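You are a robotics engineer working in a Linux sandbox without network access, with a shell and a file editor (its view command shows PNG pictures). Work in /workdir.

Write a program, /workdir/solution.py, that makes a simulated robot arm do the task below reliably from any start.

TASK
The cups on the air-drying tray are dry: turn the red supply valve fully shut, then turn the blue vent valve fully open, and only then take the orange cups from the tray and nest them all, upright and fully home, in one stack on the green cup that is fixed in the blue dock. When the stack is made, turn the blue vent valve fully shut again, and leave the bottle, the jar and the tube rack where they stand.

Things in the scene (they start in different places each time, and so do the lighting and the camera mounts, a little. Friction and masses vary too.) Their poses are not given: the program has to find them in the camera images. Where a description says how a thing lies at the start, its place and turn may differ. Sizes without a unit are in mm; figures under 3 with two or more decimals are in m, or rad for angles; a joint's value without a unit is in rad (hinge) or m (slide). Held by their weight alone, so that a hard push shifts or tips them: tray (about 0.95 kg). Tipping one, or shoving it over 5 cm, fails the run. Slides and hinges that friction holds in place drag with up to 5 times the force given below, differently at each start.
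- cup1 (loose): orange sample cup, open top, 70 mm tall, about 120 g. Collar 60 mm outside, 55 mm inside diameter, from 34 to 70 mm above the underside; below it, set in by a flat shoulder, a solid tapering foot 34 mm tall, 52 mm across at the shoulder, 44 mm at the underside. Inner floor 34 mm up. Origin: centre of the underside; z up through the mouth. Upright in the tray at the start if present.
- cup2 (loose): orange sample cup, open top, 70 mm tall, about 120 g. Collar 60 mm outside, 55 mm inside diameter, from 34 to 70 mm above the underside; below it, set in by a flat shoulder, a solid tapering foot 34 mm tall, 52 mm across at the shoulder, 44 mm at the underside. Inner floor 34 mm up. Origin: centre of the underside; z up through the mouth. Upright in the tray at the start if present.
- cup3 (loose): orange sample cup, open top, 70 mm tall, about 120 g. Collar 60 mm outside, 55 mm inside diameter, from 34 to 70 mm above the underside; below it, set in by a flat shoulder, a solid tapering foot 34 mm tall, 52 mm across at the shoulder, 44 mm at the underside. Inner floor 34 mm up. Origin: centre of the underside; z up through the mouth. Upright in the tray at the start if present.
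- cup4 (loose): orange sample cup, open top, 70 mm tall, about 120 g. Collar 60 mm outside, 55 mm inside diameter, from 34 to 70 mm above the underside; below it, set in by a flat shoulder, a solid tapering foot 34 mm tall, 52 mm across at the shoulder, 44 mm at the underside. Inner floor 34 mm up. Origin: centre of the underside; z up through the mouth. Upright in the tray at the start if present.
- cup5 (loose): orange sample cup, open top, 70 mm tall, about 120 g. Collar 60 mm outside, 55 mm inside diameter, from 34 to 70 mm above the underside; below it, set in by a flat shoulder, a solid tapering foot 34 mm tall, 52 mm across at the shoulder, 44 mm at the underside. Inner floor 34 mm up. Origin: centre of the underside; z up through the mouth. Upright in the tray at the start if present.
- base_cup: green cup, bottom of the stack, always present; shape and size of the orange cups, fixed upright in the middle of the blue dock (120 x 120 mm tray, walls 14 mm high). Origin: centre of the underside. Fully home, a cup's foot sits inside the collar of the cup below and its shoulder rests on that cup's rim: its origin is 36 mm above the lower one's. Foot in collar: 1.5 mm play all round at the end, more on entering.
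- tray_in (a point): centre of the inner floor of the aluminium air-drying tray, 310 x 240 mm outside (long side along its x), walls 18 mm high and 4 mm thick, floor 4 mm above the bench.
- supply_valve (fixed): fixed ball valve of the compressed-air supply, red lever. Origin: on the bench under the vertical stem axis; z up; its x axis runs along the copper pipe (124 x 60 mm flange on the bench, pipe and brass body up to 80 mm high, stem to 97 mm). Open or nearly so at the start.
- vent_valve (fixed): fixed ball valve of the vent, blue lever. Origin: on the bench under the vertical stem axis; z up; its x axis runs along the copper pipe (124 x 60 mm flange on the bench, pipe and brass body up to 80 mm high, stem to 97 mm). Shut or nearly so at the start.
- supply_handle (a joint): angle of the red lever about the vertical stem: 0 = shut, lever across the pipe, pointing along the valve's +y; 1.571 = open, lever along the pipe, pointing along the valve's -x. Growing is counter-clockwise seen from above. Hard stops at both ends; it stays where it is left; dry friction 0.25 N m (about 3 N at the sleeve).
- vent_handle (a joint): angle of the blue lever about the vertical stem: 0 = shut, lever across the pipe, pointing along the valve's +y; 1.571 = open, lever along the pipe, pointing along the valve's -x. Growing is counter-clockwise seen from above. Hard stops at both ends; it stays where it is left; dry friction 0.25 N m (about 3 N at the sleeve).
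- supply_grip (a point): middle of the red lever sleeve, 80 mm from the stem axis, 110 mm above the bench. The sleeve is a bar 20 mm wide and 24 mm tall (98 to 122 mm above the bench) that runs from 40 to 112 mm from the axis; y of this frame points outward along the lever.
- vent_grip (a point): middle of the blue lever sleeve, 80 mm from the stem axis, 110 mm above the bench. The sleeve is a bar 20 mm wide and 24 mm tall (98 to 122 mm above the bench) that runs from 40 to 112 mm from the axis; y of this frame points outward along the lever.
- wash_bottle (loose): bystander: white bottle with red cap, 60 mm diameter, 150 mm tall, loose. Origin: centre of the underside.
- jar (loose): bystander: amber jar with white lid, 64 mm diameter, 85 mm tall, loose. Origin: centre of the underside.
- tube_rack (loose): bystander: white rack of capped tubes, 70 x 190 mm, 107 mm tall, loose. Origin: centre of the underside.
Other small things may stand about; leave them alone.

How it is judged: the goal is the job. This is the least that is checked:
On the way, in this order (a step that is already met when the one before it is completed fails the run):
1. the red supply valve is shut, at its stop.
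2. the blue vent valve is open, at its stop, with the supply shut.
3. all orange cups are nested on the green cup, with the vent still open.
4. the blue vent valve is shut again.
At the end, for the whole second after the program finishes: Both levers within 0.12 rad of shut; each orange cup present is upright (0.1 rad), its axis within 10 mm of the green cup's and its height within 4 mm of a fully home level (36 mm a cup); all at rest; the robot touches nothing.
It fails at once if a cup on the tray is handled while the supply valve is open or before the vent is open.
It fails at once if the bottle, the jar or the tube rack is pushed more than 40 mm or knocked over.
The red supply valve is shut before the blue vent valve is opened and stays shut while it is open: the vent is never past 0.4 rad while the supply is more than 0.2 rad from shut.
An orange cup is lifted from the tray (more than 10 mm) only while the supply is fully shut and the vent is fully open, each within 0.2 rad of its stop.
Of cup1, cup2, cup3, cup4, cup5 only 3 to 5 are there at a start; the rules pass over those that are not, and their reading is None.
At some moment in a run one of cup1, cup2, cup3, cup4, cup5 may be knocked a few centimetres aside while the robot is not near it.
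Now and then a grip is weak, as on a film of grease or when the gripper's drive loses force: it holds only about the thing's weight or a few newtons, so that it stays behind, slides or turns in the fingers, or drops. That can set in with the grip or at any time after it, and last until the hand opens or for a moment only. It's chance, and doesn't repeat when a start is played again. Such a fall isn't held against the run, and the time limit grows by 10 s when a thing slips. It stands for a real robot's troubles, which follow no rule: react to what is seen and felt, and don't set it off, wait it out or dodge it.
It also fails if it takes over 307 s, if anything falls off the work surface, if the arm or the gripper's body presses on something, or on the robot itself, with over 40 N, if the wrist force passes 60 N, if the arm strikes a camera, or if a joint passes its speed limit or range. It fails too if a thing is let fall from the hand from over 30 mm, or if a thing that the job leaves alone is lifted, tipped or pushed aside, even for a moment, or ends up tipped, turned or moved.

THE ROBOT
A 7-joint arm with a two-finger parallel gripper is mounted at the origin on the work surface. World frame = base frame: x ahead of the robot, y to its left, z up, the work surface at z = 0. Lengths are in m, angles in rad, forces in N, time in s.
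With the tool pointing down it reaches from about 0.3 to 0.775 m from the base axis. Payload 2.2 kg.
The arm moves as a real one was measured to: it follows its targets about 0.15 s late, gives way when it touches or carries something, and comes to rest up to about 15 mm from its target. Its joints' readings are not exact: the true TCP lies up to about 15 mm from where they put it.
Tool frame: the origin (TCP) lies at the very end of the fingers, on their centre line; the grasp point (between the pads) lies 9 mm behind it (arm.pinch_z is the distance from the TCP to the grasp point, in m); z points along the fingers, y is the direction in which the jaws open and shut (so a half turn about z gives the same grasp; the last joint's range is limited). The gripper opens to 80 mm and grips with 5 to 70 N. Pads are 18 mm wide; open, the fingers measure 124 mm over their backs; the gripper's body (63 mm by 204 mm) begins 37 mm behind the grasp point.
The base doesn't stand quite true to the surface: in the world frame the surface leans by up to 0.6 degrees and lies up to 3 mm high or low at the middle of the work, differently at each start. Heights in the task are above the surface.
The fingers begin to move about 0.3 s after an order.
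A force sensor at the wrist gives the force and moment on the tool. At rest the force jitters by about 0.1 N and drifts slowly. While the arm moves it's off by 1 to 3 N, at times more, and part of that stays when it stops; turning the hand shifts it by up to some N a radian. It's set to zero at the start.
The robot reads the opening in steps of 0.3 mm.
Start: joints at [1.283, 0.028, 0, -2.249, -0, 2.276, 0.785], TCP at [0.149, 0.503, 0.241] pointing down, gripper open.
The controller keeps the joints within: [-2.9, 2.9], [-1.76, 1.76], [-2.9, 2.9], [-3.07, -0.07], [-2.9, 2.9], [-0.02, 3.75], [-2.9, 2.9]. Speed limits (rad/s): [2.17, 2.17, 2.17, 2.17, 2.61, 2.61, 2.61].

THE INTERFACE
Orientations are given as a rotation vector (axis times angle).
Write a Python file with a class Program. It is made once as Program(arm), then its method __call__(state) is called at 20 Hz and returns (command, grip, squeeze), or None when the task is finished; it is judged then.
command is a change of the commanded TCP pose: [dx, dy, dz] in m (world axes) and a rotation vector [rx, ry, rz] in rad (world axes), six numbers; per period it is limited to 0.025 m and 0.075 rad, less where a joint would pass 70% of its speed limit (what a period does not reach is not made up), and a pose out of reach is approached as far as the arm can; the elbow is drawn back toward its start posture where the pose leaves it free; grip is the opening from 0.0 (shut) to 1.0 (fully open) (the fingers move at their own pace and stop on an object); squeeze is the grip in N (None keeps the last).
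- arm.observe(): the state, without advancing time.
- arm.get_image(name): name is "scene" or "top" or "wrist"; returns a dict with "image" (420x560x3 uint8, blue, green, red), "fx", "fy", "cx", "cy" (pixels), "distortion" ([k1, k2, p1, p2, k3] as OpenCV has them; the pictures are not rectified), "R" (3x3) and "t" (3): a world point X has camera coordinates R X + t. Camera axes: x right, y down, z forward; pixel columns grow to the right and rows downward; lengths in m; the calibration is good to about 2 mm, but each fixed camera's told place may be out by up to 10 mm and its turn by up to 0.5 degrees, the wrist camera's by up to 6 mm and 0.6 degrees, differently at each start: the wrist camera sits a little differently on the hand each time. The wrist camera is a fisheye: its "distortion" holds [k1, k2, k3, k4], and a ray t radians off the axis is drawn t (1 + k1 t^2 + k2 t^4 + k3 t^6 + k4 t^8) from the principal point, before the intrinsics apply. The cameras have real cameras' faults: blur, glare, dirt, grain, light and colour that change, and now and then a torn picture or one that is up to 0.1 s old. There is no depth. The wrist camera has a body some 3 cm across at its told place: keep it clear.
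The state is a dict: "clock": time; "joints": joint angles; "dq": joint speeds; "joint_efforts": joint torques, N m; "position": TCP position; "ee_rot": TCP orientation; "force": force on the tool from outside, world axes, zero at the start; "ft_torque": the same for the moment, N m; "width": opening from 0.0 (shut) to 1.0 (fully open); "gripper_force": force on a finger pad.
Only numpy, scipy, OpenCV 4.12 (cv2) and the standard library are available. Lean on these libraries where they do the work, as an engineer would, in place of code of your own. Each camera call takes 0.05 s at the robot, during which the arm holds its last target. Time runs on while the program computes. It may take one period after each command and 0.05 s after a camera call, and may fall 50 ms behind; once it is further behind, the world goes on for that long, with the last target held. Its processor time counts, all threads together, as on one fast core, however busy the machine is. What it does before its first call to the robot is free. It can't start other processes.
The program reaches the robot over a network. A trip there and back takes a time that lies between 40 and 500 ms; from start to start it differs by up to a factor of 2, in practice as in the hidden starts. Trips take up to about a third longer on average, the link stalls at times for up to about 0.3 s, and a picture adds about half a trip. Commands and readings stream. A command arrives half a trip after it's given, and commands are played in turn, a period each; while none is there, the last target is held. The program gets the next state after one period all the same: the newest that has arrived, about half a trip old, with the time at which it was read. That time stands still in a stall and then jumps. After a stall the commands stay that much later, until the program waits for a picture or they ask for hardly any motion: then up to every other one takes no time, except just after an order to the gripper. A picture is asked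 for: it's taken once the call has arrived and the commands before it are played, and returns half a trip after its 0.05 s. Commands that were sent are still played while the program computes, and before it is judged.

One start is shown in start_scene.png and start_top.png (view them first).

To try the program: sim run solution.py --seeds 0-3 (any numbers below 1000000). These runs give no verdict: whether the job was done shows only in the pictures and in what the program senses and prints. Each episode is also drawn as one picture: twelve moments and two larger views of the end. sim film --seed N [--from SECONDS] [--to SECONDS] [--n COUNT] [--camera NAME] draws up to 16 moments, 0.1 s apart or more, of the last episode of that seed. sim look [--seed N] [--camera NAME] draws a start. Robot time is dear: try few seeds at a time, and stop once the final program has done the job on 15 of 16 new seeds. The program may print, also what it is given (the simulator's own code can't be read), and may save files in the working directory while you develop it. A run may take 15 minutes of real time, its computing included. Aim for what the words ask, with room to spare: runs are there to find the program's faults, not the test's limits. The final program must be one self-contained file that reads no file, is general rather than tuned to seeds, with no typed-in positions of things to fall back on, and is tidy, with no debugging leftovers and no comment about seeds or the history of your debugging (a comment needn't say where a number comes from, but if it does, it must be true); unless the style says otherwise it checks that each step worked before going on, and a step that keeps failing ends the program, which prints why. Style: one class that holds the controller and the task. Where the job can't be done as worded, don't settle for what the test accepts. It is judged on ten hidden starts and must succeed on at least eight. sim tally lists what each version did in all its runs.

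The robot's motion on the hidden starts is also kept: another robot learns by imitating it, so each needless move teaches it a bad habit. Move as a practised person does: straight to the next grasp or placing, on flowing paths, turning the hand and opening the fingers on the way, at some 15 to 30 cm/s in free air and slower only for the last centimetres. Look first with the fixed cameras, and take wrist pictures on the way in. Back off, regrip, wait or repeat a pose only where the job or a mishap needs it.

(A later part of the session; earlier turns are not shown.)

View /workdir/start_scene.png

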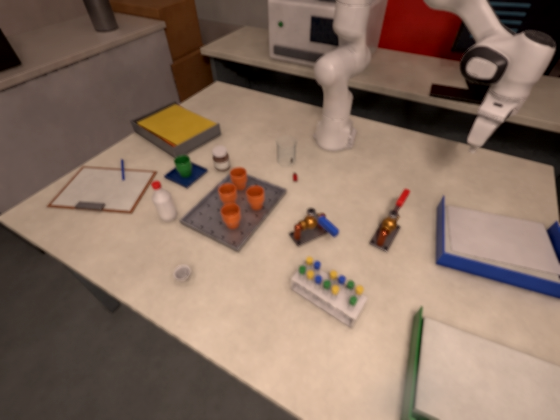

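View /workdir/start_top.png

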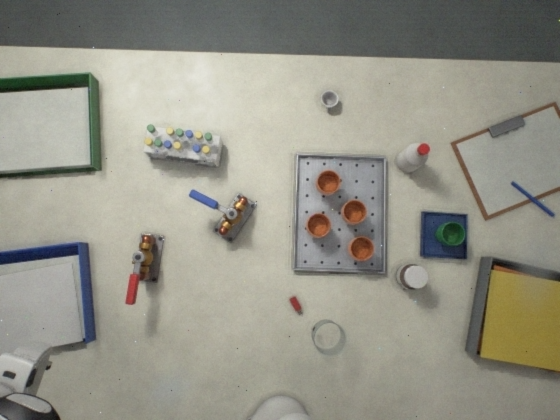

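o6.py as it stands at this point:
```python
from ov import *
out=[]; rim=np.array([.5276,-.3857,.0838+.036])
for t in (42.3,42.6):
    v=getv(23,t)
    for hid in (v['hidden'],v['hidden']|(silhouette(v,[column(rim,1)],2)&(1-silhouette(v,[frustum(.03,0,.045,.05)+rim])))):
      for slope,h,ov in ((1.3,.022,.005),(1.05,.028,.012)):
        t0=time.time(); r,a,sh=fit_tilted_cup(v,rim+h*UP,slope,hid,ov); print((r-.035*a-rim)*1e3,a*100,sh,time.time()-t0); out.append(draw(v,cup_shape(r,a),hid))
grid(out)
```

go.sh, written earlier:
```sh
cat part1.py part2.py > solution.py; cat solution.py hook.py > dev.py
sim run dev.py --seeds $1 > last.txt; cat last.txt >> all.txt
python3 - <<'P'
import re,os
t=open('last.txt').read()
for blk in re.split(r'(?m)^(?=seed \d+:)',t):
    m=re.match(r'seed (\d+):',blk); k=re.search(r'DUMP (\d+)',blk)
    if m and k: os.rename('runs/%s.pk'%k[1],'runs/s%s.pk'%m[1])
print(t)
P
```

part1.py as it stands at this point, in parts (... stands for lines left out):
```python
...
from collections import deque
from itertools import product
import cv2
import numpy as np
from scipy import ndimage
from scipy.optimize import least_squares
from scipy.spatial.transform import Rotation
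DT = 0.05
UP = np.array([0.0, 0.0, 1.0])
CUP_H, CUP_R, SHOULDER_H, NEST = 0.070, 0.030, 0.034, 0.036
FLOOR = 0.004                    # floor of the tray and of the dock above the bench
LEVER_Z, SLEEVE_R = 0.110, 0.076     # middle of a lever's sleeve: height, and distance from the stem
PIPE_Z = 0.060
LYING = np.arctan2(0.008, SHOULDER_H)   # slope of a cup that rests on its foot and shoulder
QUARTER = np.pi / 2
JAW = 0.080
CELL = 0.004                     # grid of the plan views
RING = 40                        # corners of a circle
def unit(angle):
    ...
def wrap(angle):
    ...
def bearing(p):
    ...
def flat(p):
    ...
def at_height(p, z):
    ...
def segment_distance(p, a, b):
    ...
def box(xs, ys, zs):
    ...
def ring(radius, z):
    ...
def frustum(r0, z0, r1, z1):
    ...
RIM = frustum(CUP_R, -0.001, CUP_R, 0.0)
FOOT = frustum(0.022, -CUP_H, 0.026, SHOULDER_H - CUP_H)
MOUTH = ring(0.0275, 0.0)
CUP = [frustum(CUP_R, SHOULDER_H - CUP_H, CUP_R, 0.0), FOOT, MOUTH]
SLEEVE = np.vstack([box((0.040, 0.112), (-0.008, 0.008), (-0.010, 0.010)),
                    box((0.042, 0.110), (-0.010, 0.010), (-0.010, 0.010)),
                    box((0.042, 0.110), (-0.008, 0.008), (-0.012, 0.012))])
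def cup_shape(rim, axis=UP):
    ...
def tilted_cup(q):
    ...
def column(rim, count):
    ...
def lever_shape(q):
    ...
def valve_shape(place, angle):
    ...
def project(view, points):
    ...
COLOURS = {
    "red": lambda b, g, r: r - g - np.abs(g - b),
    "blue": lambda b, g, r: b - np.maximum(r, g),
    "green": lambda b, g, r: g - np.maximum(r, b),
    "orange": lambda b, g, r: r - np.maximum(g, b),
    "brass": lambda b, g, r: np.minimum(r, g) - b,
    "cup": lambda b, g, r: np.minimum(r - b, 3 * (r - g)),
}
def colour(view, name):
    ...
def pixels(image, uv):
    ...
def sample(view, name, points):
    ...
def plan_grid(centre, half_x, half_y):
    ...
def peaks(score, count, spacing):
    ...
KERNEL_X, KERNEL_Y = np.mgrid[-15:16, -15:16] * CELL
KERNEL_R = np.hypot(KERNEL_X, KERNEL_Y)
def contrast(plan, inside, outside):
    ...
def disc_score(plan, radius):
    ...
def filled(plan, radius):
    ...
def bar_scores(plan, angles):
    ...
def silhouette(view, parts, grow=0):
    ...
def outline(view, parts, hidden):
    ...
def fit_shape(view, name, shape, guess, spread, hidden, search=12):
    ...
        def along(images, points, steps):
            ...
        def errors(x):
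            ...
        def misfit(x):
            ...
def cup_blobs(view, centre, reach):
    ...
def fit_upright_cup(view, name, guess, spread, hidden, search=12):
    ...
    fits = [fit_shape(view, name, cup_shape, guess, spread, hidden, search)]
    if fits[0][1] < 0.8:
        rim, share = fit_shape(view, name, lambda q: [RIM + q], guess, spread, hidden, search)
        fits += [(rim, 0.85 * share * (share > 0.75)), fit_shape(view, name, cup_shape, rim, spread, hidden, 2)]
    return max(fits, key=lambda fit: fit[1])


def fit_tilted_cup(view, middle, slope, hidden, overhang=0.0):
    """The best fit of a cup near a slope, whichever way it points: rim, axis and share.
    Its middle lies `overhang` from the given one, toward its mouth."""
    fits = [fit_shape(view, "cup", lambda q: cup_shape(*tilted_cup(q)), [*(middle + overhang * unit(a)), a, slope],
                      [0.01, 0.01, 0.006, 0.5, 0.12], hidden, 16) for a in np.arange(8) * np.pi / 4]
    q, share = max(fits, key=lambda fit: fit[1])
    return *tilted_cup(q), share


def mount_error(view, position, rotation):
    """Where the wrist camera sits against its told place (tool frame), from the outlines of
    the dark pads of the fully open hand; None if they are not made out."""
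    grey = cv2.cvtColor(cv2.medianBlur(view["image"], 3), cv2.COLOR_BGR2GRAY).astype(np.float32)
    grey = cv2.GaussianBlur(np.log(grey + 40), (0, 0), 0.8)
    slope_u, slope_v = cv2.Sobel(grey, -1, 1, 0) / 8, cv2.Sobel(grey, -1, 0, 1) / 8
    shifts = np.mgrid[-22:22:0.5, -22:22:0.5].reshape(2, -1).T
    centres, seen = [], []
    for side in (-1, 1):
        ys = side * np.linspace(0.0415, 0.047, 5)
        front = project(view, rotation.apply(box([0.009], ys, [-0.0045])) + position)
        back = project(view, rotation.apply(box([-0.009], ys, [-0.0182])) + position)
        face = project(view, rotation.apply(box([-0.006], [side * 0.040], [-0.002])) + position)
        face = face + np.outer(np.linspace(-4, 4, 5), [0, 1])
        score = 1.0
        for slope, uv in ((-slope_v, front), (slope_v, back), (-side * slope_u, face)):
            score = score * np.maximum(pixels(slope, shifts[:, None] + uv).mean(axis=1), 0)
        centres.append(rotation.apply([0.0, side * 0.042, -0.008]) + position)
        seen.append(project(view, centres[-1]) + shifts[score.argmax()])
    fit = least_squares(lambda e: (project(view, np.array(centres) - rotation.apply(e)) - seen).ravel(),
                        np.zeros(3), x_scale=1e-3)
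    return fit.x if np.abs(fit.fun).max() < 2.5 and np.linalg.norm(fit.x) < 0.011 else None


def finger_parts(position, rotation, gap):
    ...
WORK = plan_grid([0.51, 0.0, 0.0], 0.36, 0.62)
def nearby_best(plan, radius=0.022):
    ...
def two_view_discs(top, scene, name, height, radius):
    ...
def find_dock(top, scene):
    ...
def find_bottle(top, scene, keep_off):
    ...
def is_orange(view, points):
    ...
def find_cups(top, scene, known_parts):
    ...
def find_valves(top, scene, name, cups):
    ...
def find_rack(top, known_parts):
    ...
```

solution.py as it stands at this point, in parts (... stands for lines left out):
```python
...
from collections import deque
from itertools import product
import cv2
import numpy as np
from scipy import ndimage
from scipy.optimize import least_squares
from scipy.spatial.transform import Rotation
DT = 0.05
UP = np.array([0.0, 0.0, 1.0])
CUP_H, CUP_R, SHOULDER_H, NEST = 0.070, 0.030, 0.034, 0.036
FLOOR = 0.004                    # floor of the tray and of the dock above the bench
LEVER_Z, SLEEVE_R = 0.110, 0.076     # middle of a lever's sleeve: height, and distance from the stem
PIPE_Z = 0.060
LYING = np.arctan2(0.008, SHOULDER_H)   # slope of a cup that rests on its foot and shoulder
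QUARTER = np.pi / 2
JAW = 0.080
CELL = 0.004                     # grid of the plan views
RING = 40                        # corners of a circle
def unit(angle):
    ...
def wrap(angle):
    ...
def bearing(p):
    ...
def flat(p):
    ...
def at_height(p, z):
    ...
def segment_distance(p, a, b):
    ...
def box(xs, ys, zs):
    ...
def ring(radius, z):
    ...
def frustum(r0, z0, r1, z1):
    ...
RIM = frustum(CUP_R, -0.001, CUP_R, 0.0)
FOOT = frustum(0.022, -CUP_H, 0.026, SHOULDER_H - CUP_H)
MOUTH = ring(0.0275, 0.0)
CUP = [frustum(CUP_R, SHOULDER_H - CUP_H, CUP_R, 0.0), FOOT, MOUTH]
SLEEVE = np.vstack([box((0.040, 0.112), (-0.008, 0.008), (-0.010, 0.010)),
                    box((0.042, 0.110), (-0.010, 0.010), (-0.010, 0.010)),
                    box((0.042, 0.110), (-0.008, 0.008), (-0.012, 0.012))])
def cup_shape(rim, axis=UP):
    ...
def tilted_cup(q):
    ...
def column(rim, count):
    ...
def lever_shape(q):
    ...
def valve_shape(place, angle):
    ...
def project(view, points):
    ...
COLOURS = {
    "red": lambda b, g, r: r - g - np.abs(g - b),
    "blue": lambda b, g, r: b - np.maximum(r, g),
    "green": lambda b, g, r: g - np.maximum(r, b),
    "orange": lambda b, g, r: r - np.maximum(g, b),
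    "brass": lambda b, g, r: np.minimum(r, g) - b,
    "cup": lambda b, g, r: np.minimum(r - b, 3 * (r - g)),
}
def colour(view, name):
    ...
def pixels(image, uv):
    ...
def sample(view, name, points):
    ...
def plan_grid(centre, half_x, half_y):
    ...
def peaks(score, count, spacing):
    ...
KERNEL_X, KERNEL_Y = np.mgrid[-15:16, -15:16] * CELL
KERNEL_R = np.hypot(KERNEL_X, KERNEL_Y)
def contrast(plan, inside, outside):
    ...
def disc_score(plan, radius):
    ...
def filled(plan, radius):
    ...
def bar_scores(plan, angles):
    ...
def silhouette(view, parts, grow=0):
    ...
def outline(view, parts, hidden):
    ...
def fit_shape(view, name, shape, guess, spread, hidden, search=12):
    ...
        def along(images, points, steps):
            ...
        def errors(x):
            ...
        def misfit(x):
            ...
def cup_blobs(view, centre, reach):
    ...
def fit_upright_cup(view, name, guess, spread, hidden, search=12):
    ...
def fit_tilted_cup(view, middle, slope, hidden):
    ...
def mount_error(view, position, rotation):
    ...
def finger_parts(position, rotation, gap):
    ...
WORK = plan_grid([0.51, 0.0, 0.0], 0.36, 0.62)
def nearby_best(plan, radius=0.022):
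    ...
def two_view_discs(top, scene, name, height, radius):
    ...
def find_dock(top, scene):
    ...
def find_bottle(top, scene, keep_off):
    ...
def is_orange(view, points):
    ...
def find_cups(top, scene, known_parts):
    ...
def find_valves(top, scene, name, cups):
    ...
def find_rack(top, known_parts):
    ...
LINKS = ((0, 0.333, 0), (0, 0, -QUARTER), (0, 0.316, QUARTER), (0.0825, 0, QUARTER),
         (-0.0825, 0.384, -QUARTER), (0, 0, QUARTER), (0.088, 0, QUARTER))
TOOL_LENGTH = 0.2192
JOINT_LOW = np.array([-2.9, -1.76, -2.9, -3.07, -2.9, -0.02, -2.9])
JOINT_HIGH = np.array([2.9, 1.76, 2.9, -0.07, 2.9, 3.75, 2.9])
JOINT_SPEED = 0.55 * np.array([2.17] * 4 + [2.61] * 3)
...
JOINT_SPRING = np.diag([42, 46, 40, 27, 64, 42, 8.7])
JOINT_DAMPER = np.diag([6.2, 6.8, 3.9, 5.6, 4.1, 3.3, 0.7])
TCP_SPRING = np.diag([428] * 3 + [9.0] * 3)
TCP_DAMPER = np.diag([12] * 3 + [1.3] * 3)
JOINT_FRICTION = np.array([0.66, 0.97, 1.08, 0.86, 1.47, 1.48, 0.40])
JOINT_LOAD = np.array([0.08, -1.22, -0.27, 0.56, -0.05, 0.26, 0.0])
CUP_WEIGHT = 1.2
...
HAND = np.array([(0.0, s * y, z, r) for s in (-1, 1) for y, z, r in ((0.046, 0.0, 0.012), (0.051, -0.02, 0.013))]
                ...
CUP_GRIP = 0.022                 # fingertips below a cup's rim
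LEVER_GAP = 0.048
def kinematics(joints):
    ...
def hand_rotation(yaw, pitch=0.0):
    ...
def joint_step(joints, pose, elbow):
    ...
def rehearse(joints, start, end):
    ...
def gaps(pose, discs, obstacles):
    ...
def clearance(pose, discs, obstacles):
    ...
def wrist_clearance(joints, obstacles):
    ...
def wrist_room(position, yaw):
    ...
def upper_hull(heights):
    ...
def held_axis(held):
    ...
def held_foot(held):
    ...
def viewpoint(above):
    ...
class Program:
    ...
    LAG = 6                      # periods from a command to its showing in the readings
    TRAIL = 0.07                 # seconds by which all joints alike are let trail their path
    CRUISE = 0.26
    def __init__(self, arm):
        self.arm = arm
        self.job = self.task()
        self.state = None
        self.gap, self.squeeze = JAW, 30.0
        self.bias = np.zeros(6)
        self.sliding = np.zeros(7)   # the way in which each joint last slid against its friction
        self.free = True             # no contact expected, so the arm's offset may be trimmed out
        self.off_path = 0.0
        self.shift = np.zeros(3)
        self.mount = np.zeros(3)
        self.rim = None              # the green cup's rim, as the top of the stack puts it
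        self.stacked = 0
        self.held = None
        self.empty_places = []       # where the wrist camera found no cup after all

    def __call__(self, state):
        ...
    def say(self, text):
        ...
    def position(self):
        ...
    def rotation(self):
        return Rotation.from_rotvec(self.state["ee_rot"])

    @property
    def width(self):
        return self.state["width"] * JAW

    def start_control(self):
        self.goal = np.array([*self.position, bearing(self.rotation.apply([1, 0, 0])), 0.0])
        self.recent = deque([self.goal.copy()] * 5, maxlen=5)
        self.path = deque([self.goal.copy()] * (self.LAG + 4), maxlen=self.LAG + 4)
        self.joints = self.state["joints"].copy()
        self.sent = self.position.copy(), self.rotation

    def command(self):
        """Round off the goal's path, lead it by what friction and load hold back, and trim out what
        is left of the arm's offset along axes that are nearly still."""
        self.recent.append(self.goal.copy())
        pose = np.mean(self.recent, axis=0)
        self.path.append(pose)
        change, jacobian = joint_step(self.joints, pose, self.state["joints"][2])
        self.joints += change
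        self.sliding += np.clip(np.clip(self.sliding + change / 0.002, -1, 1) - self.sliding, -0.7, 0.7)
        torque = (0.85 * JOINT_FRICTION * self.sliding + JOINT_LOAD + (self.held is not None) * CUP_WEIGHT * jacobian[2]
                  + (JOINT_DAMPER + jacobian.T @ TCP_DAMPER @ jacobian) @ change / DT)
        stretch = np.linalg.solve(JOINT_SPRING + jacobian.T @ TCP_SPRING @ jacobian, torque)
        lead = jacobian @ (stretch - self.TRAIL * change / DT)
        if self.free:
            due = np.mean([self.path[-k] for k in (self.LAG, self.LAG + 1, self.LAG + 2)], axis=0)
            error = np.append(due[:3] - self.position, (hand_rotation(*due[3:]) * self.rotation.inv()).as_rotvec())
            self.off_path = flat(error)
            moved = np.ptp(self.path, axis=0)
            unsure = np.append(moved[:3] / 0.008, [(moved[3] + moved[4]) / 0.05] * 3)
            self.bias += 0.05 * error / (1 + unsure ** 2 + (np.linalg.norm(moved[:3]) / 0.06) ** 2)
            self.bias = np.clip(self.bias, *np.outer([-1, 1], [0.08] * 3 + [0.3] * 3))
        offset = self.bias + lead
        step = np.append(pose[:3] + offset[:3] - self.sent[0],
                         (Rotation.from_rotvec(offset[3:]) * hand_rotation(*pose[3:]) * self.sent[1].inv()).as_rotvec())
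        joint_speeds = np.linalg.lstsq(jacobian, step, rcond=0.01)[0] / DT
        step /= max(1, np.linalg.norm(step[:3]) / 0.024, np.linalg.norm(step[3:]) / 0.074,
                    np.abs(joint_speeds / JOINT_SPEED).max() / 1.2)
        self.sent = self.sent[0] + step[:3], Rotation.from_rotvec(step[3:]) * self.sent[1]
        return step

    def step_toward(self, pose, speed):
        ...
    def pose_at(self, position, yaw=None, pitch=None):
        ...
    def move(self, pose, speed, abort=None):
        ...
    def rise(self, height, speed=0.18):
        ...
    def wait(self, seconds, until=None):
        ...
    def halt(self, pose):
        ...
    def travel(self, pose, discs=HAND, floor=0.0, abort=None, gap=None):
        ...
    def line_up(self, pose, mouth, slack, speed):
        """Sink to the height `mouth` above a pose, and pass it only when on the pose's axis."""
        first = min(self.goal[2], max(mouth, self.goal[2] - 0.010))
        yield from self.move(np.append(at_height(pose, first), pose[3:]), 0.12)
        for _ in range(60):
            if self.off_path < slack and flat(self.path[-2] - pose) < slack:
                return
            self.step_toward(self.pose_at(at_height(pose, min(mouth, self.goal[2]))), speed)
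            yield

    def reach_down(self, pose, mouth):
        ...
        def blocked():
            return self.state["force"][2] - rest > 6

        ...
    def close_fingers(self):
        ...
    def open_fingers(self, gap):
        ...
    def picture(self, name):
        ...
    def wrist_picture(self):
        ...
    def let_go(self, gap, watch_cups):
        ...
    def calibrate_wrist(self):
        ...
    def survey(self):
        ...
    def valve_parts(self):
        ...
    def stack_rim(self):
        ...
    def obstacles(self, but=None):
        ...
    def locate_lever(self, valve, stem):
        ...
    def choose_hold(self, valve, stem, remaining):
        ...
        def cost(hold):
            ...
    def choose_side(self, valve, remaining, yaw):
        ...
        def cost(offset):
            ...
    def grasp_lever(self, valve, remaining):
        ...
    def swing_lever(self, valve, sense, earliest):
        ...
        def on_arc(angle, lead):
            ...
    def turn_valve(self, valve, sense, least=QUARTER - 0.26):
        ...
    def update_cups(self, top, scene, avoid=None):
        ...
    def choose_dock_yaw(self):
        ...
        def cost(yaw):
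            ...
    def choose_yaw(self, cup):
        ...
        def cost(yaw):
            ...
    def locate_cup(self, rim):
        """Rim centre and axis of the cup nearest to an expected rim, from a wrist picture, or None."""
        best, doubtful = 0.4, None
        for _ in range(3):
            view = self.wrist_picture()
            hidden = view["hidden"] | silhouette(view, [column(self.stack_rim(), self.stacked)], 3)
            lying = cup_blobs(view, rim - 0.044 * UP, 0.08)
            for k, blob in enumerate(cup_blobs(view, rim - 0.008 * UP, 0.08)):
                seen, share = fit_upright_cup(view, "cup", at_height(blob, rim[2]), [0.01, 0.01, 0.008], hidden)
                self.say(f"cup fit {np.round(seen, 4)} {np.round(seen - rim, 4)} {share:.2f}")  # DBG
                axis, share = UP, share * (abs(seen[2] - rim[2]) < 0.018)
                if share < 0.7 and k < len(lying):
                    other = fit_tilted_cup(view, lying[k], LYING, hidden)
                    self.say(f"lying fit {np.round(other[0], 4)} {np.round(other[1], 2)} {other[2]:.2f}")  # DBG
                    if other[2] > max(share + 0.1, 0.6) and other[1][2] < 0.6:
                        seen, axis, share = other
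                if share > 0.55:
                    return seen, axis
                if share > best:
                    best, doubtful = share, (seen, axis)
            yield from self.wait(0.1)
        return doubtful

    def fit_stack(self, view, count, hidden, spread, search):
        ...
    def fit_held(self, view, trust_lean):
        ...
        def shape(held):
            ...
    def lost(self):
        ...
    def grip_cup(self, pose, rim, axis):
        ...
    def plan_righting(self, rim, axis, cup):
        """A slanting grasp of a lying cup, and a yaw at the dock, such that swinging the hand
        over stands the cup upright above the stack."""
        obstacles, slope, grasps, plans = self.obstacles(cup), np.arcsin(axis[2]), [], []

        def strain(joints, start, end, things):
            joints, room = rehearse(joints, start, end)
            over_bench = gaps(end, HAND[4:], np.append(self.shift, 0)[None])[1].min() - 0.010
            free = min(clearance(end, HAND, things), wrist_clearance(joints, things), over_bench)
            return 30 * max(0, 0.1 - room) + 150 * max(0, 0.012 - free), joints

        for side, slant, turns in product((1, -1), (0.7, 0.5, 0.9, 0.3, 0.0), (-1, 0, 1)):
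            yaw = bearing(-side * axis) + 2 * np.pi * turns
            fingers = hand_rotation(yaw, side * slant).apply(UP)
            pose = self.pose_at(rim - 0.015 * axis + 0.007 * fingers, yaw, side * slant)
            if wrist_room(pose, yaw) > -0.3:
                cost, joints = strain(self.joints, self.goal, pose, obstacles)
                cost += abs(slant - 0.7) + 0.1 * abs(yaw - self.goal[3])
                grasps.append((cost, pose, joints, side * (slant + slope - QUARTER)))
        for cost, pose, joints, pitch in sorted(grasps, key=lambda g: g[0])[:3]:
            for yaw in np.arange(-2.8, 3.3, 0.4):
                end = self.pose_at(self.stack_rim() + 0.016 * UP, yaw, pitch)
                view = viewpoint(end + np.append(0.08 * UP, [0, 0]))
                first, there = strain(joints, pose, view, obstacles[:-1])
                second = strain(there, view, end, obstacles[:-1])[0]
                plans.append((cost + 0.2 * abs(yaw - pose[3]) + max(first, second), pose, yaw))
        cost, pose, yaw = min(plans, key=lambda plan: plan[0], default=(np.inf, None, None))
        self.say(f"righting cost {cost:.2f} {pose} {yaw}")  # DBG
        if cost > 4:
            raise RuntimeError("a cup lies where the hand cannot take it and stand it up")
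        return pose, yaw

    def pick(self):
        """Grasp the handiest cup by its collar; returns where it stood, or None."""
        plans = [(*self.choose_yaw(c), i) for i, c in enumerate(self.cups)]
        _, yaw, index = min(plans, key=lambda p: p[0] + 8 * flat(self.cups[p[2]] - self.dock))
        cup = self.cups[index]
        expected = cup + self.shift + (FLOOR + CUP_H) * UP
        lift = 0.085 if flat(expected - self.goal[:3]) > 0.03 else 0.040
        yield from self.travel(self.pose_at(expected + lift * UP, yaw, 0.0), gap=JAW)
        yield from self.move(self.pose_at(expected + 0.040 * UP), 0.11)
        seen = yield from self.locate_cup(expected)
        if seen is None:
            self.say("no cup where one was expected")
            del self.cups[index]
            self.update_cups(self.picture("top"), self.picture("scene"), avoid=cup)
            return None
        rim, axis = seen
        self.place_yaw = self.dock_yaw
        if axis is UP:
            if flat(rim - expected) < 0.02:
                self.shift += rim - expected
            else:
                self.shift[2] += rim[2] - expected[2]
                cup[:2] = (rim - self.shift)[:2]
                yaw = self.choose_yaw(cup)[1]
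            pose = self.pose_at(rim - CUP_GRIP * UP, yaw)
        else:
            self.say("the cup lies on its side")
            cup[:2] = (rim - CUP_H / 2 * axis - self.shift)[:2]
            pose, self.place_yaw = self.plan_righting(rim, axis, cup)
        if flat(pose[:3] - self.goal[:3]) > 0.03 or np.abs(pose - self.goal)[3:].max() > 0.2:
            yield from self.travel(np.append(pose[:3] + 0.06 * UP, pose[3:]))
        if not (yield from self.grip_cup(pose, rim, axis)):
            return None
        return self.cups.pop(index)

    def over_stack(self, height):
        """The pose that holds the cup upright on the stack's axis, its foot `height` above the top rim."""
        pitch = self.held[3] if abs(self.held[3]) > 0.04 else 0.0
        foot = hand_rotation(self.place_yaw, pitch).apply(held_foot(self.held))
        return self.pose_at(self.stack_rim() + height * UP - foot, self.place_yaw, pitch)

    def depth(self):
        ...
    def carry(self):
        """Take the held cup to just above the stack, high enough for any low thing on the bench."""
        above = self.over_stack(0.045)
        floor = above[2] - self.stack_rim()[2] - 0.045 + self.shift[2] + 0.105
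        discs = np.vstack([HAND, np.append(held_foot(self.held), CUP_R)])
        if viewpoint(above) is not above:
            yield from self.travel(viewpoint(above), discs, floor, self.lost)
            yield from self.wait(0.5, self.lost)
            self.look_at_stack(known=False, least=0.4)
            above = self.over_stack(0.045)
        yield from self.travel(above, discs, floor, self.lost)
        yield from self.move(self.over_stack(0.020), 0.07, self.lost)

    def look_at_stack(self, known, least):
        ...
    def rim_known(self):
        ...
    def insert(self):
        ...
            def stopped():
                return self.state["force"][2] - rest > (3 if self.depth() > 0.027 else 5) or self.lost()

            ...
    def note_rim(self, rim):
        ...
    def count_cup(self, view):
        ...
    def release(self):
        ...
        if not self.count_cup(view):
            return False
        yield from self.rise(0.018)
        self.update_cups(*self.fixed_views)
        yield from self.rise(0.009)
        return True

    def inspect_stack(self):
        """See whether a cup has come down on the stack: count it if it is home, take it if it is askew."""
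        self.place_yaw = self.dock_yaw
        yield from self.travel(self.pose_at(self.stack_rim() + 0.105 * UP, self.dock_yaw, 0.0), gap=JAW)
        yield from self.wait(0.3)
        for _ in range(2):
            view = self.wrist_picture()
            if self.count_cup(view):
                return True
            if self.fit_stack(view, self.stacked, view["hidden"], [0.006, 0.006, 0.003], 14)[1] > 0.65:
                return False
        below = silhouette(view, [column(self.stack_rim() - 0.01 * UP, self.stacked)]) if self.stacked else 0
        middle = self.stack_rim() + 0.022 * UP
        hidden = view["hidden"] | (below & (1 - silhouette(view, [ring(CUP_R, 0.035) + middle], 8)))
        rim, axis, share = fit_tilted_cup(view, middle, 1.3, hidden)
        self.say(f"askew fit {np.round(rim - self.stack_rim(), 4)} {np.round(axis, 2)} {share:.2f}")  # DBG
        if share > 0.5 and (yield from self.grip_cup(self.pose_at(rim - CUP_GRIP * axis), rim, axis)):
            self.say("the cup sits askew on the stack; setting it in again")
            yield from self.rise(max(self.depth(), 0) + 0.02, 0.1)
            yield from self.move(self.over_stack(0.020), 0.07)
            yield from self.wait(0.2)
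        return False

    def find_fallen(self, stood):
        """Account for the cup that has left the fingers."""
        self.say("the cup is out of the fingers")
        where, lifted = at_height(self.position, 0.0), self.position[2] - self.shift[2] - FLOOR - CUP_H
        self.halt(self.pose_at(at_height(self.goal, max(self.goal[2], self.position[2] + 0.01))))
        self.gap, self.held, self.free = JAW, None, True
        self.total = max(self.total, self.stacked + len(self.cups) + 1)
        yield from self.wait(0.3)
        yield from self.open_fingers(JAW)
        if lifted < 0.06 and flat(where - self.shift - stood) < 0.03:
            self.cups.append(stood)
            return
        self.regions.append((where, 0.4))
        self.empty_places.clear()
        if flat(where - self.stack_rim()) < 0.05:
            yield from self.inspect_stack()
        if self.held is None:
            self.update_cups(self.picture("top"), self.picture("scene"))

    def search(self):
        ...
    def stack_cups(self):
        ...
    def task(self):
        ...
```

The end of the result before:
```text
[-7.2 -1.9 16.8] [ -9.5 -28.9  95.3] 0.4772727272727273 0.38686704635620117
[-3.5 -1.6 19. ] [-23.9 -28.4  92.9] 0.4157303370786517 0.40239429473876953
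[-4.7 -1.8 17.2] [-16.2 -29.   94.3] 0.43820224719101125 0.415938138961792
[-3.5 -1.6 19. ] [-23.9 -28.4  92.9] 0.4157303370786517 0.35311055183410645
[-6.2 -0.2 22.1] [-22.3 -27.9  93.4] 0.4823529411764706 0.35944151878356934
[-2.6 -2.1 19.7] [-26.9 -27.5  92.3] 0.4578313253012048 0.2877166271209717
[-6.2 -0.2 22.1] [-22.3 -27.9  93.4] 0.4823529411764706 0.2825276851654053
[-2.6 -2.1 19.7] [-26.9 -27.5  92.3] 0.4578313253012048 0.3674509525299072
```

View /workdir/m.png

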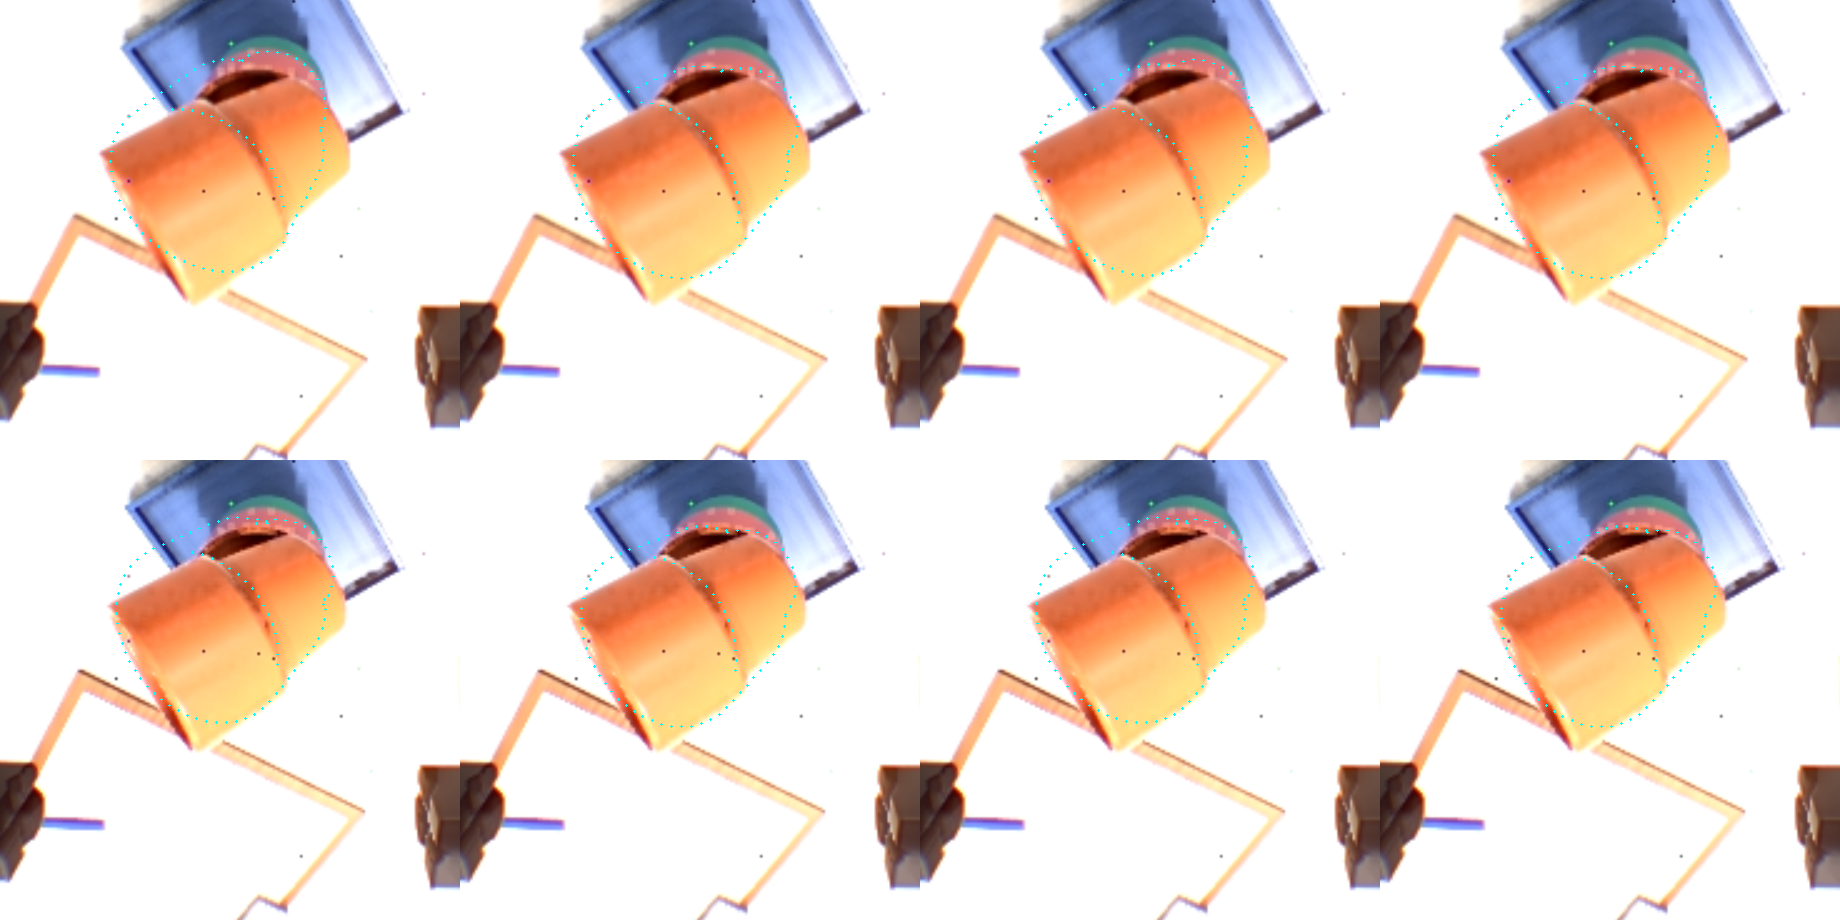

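```bash
cd /workdir && sed -i 's/for slope,h,ov in .*:/for slope,h,ov in ((.8,.028,.012),(.5,.028,.012),(.2,.026,.01),(.65,.028,.015)):/; s/for hid in (v\[.hidden.\],.*/for hid in (v["hidden"],):/' o6.py && python3 o6.py
```

View /workdir/m.png

```text
[-5.2 -6.6 25.8] [ -0.4 -70.8  70.6] 0.34408602150537637 0.2912943363189697
[-0.3 -8.2 21.9] [-14.9 -90.7  39.4] 0.6756756756756757 0.3185560703277588
[ 0.1 -8.1 21.1] [-13.8 -92.3  35.8] 0.726027397260274 0.2828214168548584
[ -3.8 -11.7  21.6] [15.6 90.1 40.4] 0.3888888888888889 0.28738951683044434
[-3.4 -7.1 17.9] [ -1.5 -67.2  74. ] 0.4 0.2769653797149658
[-0.8 -8.3 23.5] [-14.9 -90.8  39.1] 0.7 0.2816650867462158
[-0.7 -6.  22.2] [ -9.6 -95.6  27.6] 0.7285714285714285 0.305797815322876
[  0.3 -11.5  22.7] [-23.2 -81.6  53. ] 0.7558139534883721 0.34439992904663086
```

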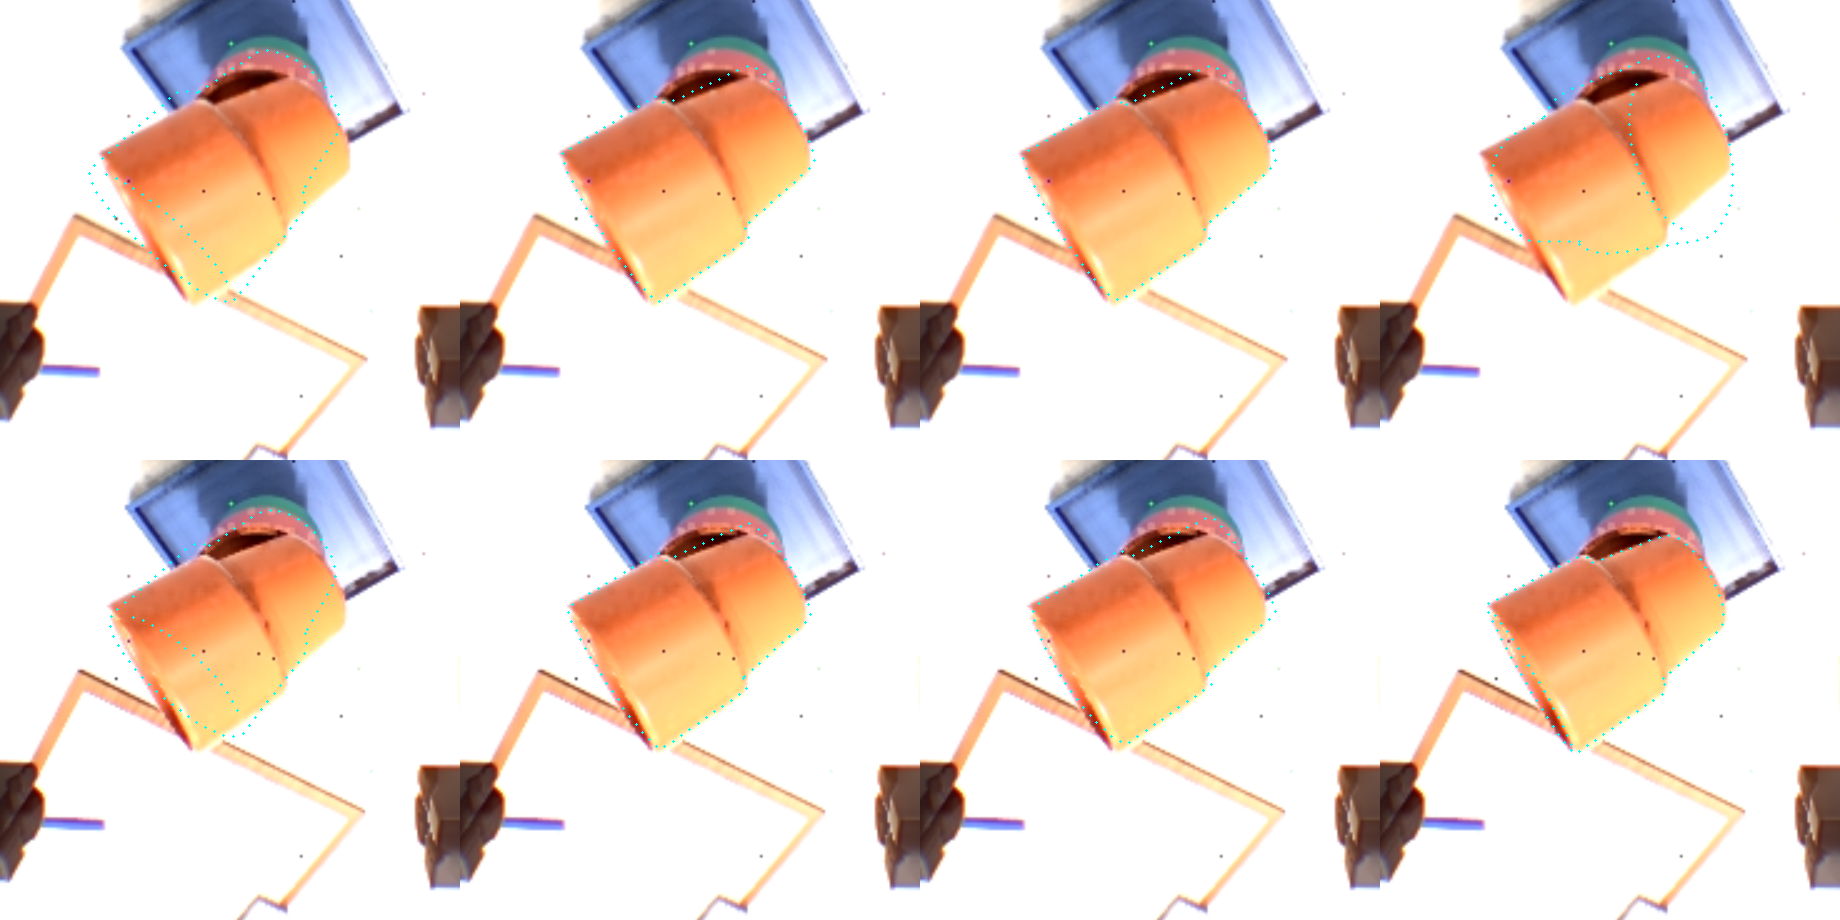

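```bash
cd /workdir && python3 - <<'P'
s=open('part1.py').read()
def rep(a,b):
    global s
    assert s.count(a)==1,(s.count(a),a)
    s=s.replace(a,b)
a=s.index("def fit_tilted_cup"); b=s.index("def mount_error")
s=s[:a]+'''def fit_tilted_cup(view, middle, slopes, hidden, overhang=0.0):
    """The best fit of a cup near one of the slopes, whichever way it points: rim, axis and share.
    Its middle is looked for `overhang` from the given one, toward its mouth."""
    fits = [fit_shape(view, "cup", lambda q: cup_shape(*tilted_cup(q)), [*(middle + overhang * unit(a)), a, slope],
                      [0.01, 0.01, 0.006, 0.5, 0.12], hidden, 16)
            for a, slope in product(np.arange(8) * np.pi / 4, slopes)]
    q, share = max(fits, key=lambda fit: fit[1])
    return *tilted_cup(q), share


'''+s[b:]
open('part1.py','w').write(s)
s=open('part2.py').read()
rep("fit_tilted_cup(view, lying[k], LYING, hidden)","fit_tilted_cup(view, lying[k], [LYING], hidden)")
rep('''        """A slanting grasp of a lying cup, and a yaw at the dock, such that swinging the hand
        over stands the cup upright above the stack."""
        obstacles, slope, grasps, plans = self.obstacles(cup), np.arcsin(axis[2]), [], []
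''','''        """A slanting grasp of a tilted cup, and a yaw at the dock, such that swinging the hand
        over stands the cup upright above the stack: the cost, the grasp and the yaw."""
        obstacles, tilt, grasps, plans = self.obstacles(cup), np.arccos(axis[2]), [], []
''')
rep("(0.7, 0.5, 0.9, 0.3, 0.0), (-1, 0, 1))","tilt * np.array([0.52, 0.37, 0.67, 0.22, 0.0]), (-1, 0, 1))")
rep("abs(slant - 0.7)","abs(slant - tilt / 2)")
rep("side * (slant + slope - QUARTER)","side * (slant - tilt)")
rep('''        cost, pose, yaw = min(plans, key=lambda plan: plan[0], default=(np.inf, None, None))
        self.say(f"righting cost {cost:.2f} {pose} {yaw}")  # DBG
        if cost > 4:
            raise RuntimeError("a cup lies where the hand cannot take it and stand it up")
        return pose, yaw
''','''        return min(plans, key=lambda plan: plan[0], default=(np.inf, None, None))

    def take_tilted(self, rim, axis, cup=None):
        """Grasp a cup that is not upright; True if it is held.  One that is hard to get at is
        put off until the others are out of the way."""
        cost, pose, self.place_yaw = self.plan_righting(rim, axis, cup)
        self.say(f"righting cost {cost:.2f} {pose} {self.place_yaw}")  # DBG
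        if cost > 2 and cup is not None and any(c is not cup and not self.is_put_off(c) for c in self.cups):
            self.say("it is hard to get at; taking the others first")
            self.put_off.append(cup.copy())
            return False
        if cost > 4.5:
            raise RuntimeError("a cup lies where the hand cannot take it and stand it up")
        yield from self.travel(np.append(pose[:3] + 0.06 * UP, pose[3:]))
        return (yield from self.grip_cup(pose, rim, axis))

    def is_put_off(self, cup):
        return any(flat(cup - place) < 0.05 for place in self.put_off)
''')
rep('''        _, yaw, index = min(plans, key=lambda p: p[0] + 8 * flat(self.cups[p[2]] - self.dock))
''','''        _, yaw, index = min(plans, key=lambda p: p[0] + 8 * flat(self.cups[p[2]] - self.dock)
                            + 100 * self.is_put_off(self.cups[p[2]]))
''')
a=s.index("        self.place_yaw = self.dock_yaw\n        if axis is UP:"); b=s.index("    def over_stack")
s=s[:a]+'''        if axis is not UP:
            self.say("the cup lies on its side")
            cup[:2] = (rim - CUP_H / 2 * axis - self.shift)[:2]
            return self.cups.pop(index) if (yield from self.take_tilted(rim, axis, cup)) else None
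        if flat(rim - expected) < 0.02:
            self.shift += rim - expected
        else:
            self.shift[2] += rim[2] - expected[2]
            cup[:2] = (rim - self.shift)[:2]
            yaw = self.choose_yaw(cup)[1]
        pose, self.place_yaw = self.pose_at(rim - CUP_GRIP * UP, yaw), self.dock_yaw
        if flat(pose[:3] - self.goal[:3]) > 0.03 or abs(yaw - self.goal[3]) > 0.2:
            yield from self.travel(self.pose_at(rim + 0.038 * UP, yaw))
        return self.cups.pop(index) if (yield from self.grip_cup(pose, rim, axis)) else None

'''+s[b:]
a=s.index("    def inspect_stack"); b=s.index("    def find_fallen")
s=s[:a]+'''    def inspect_stack(self):
        """See whether a cup has come down on the stack: count it if it is home, take it if it is askew."""
        for _ in range(3):
            yield from self.travel(self.pose_at(self.stack_rim() + 0.105 * UP, self.dock_yaw, 0.0), gap=JAW)
            yield from self.wait(0.3)
            view = self.wrist_picture()
            if self.count_cup(view):
                return True
            bare = self.fit_stack(view, self.stacked, view["hidden"], [0.006, 0.006, 0.003], 14)[1]
            if bare > 0.65:
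                return False
            middle = self.stack_rim() + 0.025 * UP
            rim, axis, share = fit_tilted_cup(view, middle, (1.3, 0.9, 0.6, 0.3), view["hidden"], 0.01)
            self.say(f"askew fit {np.round(rim - self.stack_rim(), 4)} {np.round(axis, 2)} {share:.2f} bare {bare:.2f}")  # DBG
            if share > max(0.55, bare) and rim[2] > middle[2]:
                self.say("the cup sits askew on the stack; setting it in again")
                if (yield from self.take_tilted(rim, axis)):
                    yield from self.carry()
                    return False
            elif bare > 0.5:
                return False
        raise RuntimeError("the top of the stack cannot be made out or cleared")

'''+s[b:]
rep('''        self.empty_places = []       # where the wrist camera found no cup after all
''','''        self.empty_places = []       # where the wrist camera found no cup after all
        self.put_off = []            # where cups lie that are left for last
''')
rep('''    def start_control(self):''','''    def pressed(self):
        """Whether the wrist feels more than moving through the air accounts for."""
        return np.linalg.norm(self.state["force"]) > 14

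    def start_control(self):''')
rep("        if self.free:\n","        if self.free and not self.pressed():\n")
rep("            if self.off_path < slack and flat(self.path[-2] - pose) < slack:\n","            if self.pressed() or (self.off_path < slack and flat(self.path[-2] - pose) < slack):\n")
rep('''            return self.state["force"][2] - rest > 6
''','''            return self.state["force"][2] - rest > 6 or self.pressed()
''')
rep('''                return self.state["force"][2] - rest > (3 if self.depth() > 0.027 else 5) or self.lost()
''','''                return self.state["force"][2] - rest > (3 if self.depth() > 0.027 else 5) or self.pressed() or self.lost()
''')
rep("        yield from self.move(self.over_stack(0.020), 0.07, self.lost)","        yield from self.move(self.over_stack(0.020), 0.07, lambda: self.lost() or self.pressed())")
open('part2.py','w').write(s)
P
bash go.sh 12,23 "'mid',None,'far'" | grep -v "lever fit\|after:\|enter off\|turned"
```

```text
seed 12: ran (62.23 s, 2.92 s of it while the program computed)
  peaks (forces smoothed over 0.04 s; joint_speed as a share of its limit): {'wrist_N': 20.41, 'joint_speed': 0.56}
  printed:
       0.6 s  5 cups on the tray
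       8.2 s  supply valve shut: at its stop after 1.42 rad
      14.0 s  vent valve open: at its stop after 1.50 rad
      16.7 s  cup fit [ 0.5073 -0.0897  0.0806] [-0.0053  0.0056  0.0094] 0.85
      18.1 s  grip 0.0598 force 30.3
       FORCED DROP mid 19.0583
      20.0 s  the cup is out of the fingers
      21.7 s  placed fit [ 0.0105 -0.0044  0.0041] 0.09
      23.5 s  cup fit [ 0.5745 -0.2193  0.0815] [-0.0168 -0.0017  0.0009] 0.34
      23.5 s  lying fit [ 0.618  -0.2192  0.0447] [0.82 0.51 0.25] 1.00
      23.5 s  the cup lies on its side
      23.5 s  righting cost 6.92 [ 0.60566839 -0.22691884  0.03387488  0.55694592 -0.        ] 0.39999999999999947
      23.5 s  it is hard to get at; taking the others first
      25.6 s  cup fit [ 0.6097 -0.0354  0.0811] [ 0.0024 -0.0058  0.0005] 0.92
      27.0 s  grip 0.0595 force 29.9
      29.5 s  held [ 0.      0.     -0.0237  0.0039] -> [-0.0001 -0.0004 -0.0233  0.0114] 0.87
      29.5 s  stack fit [ 0.5434 -0.3737  0.0807] [-0.0022  0.0017 -0.0005] 0.67
      31.1 s  seat depth 0.0318 off [-0.0001  0.0005  0.001 ] force [-1.3  0.3  7.4]
      31.9 s  placed fit [-0.0006  0.0012  0.0029] 0.88
      31.9 s  cup 1 is nested
      34.2 s  cup fit [ 0.7158 -0.1071  0.0838] [-0.0019  0.0003  0.0027] 0.90
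      35.5 s  grip 0.0607 force 30.2
       FORCED DROP far 37.2
      38.0 s  the cup is out of the fingers
      39.6 s  placed fit [-0.0015  0.003   0.0017] 0.85
      39.6 s  cup 2 is nested
      42.3 s  cup fit [0.5105 0.0084 0.0789] [ 0.0027  0.0035 -0.0049] 0.97
      43.6 s  grip 0.0607 force 30.3
      46.3 s  held [ 0.0007  0.     -0.025   0.0015] -> [ 0.0002 -0.0003 -0.0242  0.0031] 0.81
      46.3 s  stack fit [ 0.5398 -0.3684  0.1569] [-0.0016  0.0011 -0.0003] 0.83
      48.1 s  seat depth 0.0365 off [0.0012 0.0014 0.001 ] force [-2.8  0.7 11.1]
      48.8 s  placed fit [ 0.001   0.002  -0.0019] 0.86
      48.8 s  cup 3 is nested
      51.4 s  cup fit [ 0.7045 -0.0222  0.0823] [-0.0021 -0.0026  0.0034] 0.87
      52.7 s  grip 0.0604 force 27.7
      55.4 s  held [ 0.0008  0.     -0.0237 -0.0054] -> [ 0.0005 -0.0005 -0.0235 -0.0007] 0.76
      55.4 s  stack fit [ 0.5386 -0.3673  0.1912] [-0.0038  0.0001 -0.0001] 0.71
      57.1 s  seat depth 0.0345 off [0.0004 0.0009 0.001 ] force [-1.   0.2  1.3]
      57.9 s  placed fit [ 0.0006  0.0011 -0.0002] 0.88
      57.9 s  cup 4 is nested
      60.0 s  cup fit [ 0.576  -0.2229  0.0838] [-0.0165 -0.0007  0.0014] 0.44
      60.0 s  lying fit [ 0.6176 -0.2186  0.0464] [0.83 0.51 0.23] 1.00
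      60.0 s  the cup lies on its side
      60.0 s  righting cost 6.70 [ 0.60520228 -0.2262481   0.03586625  0.55140579 -0.        ] 0.39999999999999947
      60.0 s  stopped: a cup lies where the hand cannot take it and stand it up
    DUMP 61894197
seed 23: ran (76.38 s, 2.58 s of it while the program computed)
  peaks (forces smoothed over 0.04 s; joint_speed as a share of its limit): {'wrist_N': 19.37, 'joint_speed': 0.58}
  printed:
       0.6 s  4 cups on the tray
       8.6 s  supply valve shut: at its stop after 1.60 rad
      15.2 s  vent valve open: at its stop after 1.52 rad
      18.3 s  cup fit [ 0.4841 -0.1704  0.0809] [0.0079 0.0008 0.0042] 0.82
      19.7 s  grip 0.0607 force 30.3
       FORCED DROP mid 20.6583
      21.7 s  the cup is out of the fingers
      23.5 s  placed fit [ 0.0032 -0.007   0.0035] 0.00
      25.1 s  cup fit [ 0.5329 -0.2702  0.0904] [-0.0112  0.0202  0.0095] 0.38
      25.1 s  lying fit [ 0.5718 -0.2596  0.0448] [0.48 0.85 0.19] 0.87
      25.1 s  the cup lies on its side
      25.1 s  righting cost 0.35 [ 0.56283615 -0.27532707  0.03571749  1.0541853  -0.50870461] 1.1999999999999993
      28.6 s  grip 0.0595 force 30.0
      31.2 s  held [ 0.0113  0.     -0.0174  0.8719] -> [ 0.0133  0.     -0.0236  0.8721] 0.87
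      31.2 s  stack fit [ 0.5254 -0.3869  0.0808] [-0.0067  0.0035 -0.0001] 1.00
      32.2 s  held [ 0.0133  0.     -0.0236  0.8721] -> [ 1.280e-02 -2.000e-04 -2.400e-02  8.711e-01] 0.89
      32.2 s  stack fit [ 0.5254 -0.3869  0.0808] [0. 0. 0.] 0.00
      33.6 s  seat depth 0.0281 off [0.0015 0.0007 0.001 ] force [-1.1  1.   6.3]
      34.4 s  placed fit [0.002  0.0002 0.0032] 0.93
      34.4 s  cup 1 is nested
      36.4 s  cup fit [ 0.5772 -0.1459  0.0839] [ 0.0051 -0.0035  0.0031] 0.85
      37.7 s  grip 0.0598 force 30.0
       FORCED DROP far 39.1167
      40.0 s  held [ 0.0002  0.     -0.0227 -0.0008] -> [ 0.0086 -0.0023 -0.0143  0.2336] 0.39
      40.0 s  stack fit [ 0.5315 -0.3868  0.1206] [ 0.004  -0.0002  0.0006] 0.67
      40.2 s  seat depth -0.0242 off [-0.0049  0.0013  0.001 ] force [-0.4  0.3  0.2]
      40.2 s  the cup is out of the fingers
      42.0 s  placed fit [-0.0085  0.0065 -0.0099] 0.21
      42.0 s  askew fit [-0.0037 -0.039   0.0394] [-0.09 -0.82  0.57] 0.75 bare 0.48
      42.0 s  the cup sits askew on the stack; setting it in again
      42.0 s  righting cost 0.15 [ 0.52958235 -0.4102581   0.14535711  1.45686044  0.50142231] 1.5999999999999988
      45.2 s  grip 0.0598 force 29.7
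      46.8 s  held [-0.0068  0.     -0.026  -0.456 ] -> [-0.0049 -0.0008 -0.0251 -0.4567] 0.81
      46.8 s  stack fit [ 0.533  -0.3872  0.119 ] [ 0.0015 -0.0004 -0.0016] 0.45
      47.2 s  held [-0.0049 -0.0008 -0.0251 -0.4567] -> [-0.0048 -0.0008 -0.0251 -0.4574] 0.85
      47.2 s  stack fit [ 0.5321 -0.3868  0.1194] [ 0.0007 -0.     -0.0012] 0.62
      48.7 s  seat depth 0.0308 off [-0.0007 -0.0009  0.001 ] force [-2.1  1.8  6.9]
      49.5 s  placed fit [0.0007 0.0011 0.0032] 0.83
      49.5 s  cup 2 is nested
      51.7 s  cup fit [ 0.4673 -0.1262  0.0824] [-0.0019  0.0037 -0.0015] 0.86
      53.0 s  grip 0.0607 force 30.3
      55.2 s  held [ 0.0001  0.     -0.0238  0.0023] -> [ 0.0007 -0.0004 -0.0217  0.0078] 0.93
      55.2 s  stack fit [ 0.5294 -0.3859  0.1567] [-0.0034 -0.0002 -0.0019] 0.68
      56.6 s  seat depth 0.0339 off [-0.0001 -0.0008  0.001 ] force [-1.7  1.1  8.6]
      57.3 s  placed fit [-0.0006  0.0007  0.001 ] 0.94
      57.3 s  cup 3 is nested
      59.6 s  cup fit [ 0.6673 -0.1041  0.0856] [ 0.008  -0.0099  0.0032] 0.82
      61.0 s  grip 0.0595 force 30.0
      63.5 s  held [ 0.0008  0.     -0.0234 -0.005 ] -> [-0.0009 -0.0003 -0.0215  0.0046] 0.96
      63.5 s  stack fit [ 0.5253 -0.3851  0.1934] [-0.0036  0.0001 -0.0003] 0.52
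      65.2 s  seat depth 0.0351 off [0.0006 0.0007 0.001 ] force [-1.7  1.2  5.9]
      66.0 s  placed fit [ 0.0001  0.0017 -0.0001] 0.96
      66.0 s  cup 4 is nested
      74.1 s  vent valve shut: at its stop after 1.57 rad
      75.0 s  done: 4 cups nested, both valves shut
    DUMP 91837847
seed 12 drawn, picture: /workdir/pics/film_44_12.png
seed 23 drawn, picture: /workdir/pics/film_44_23.png
2 run
```

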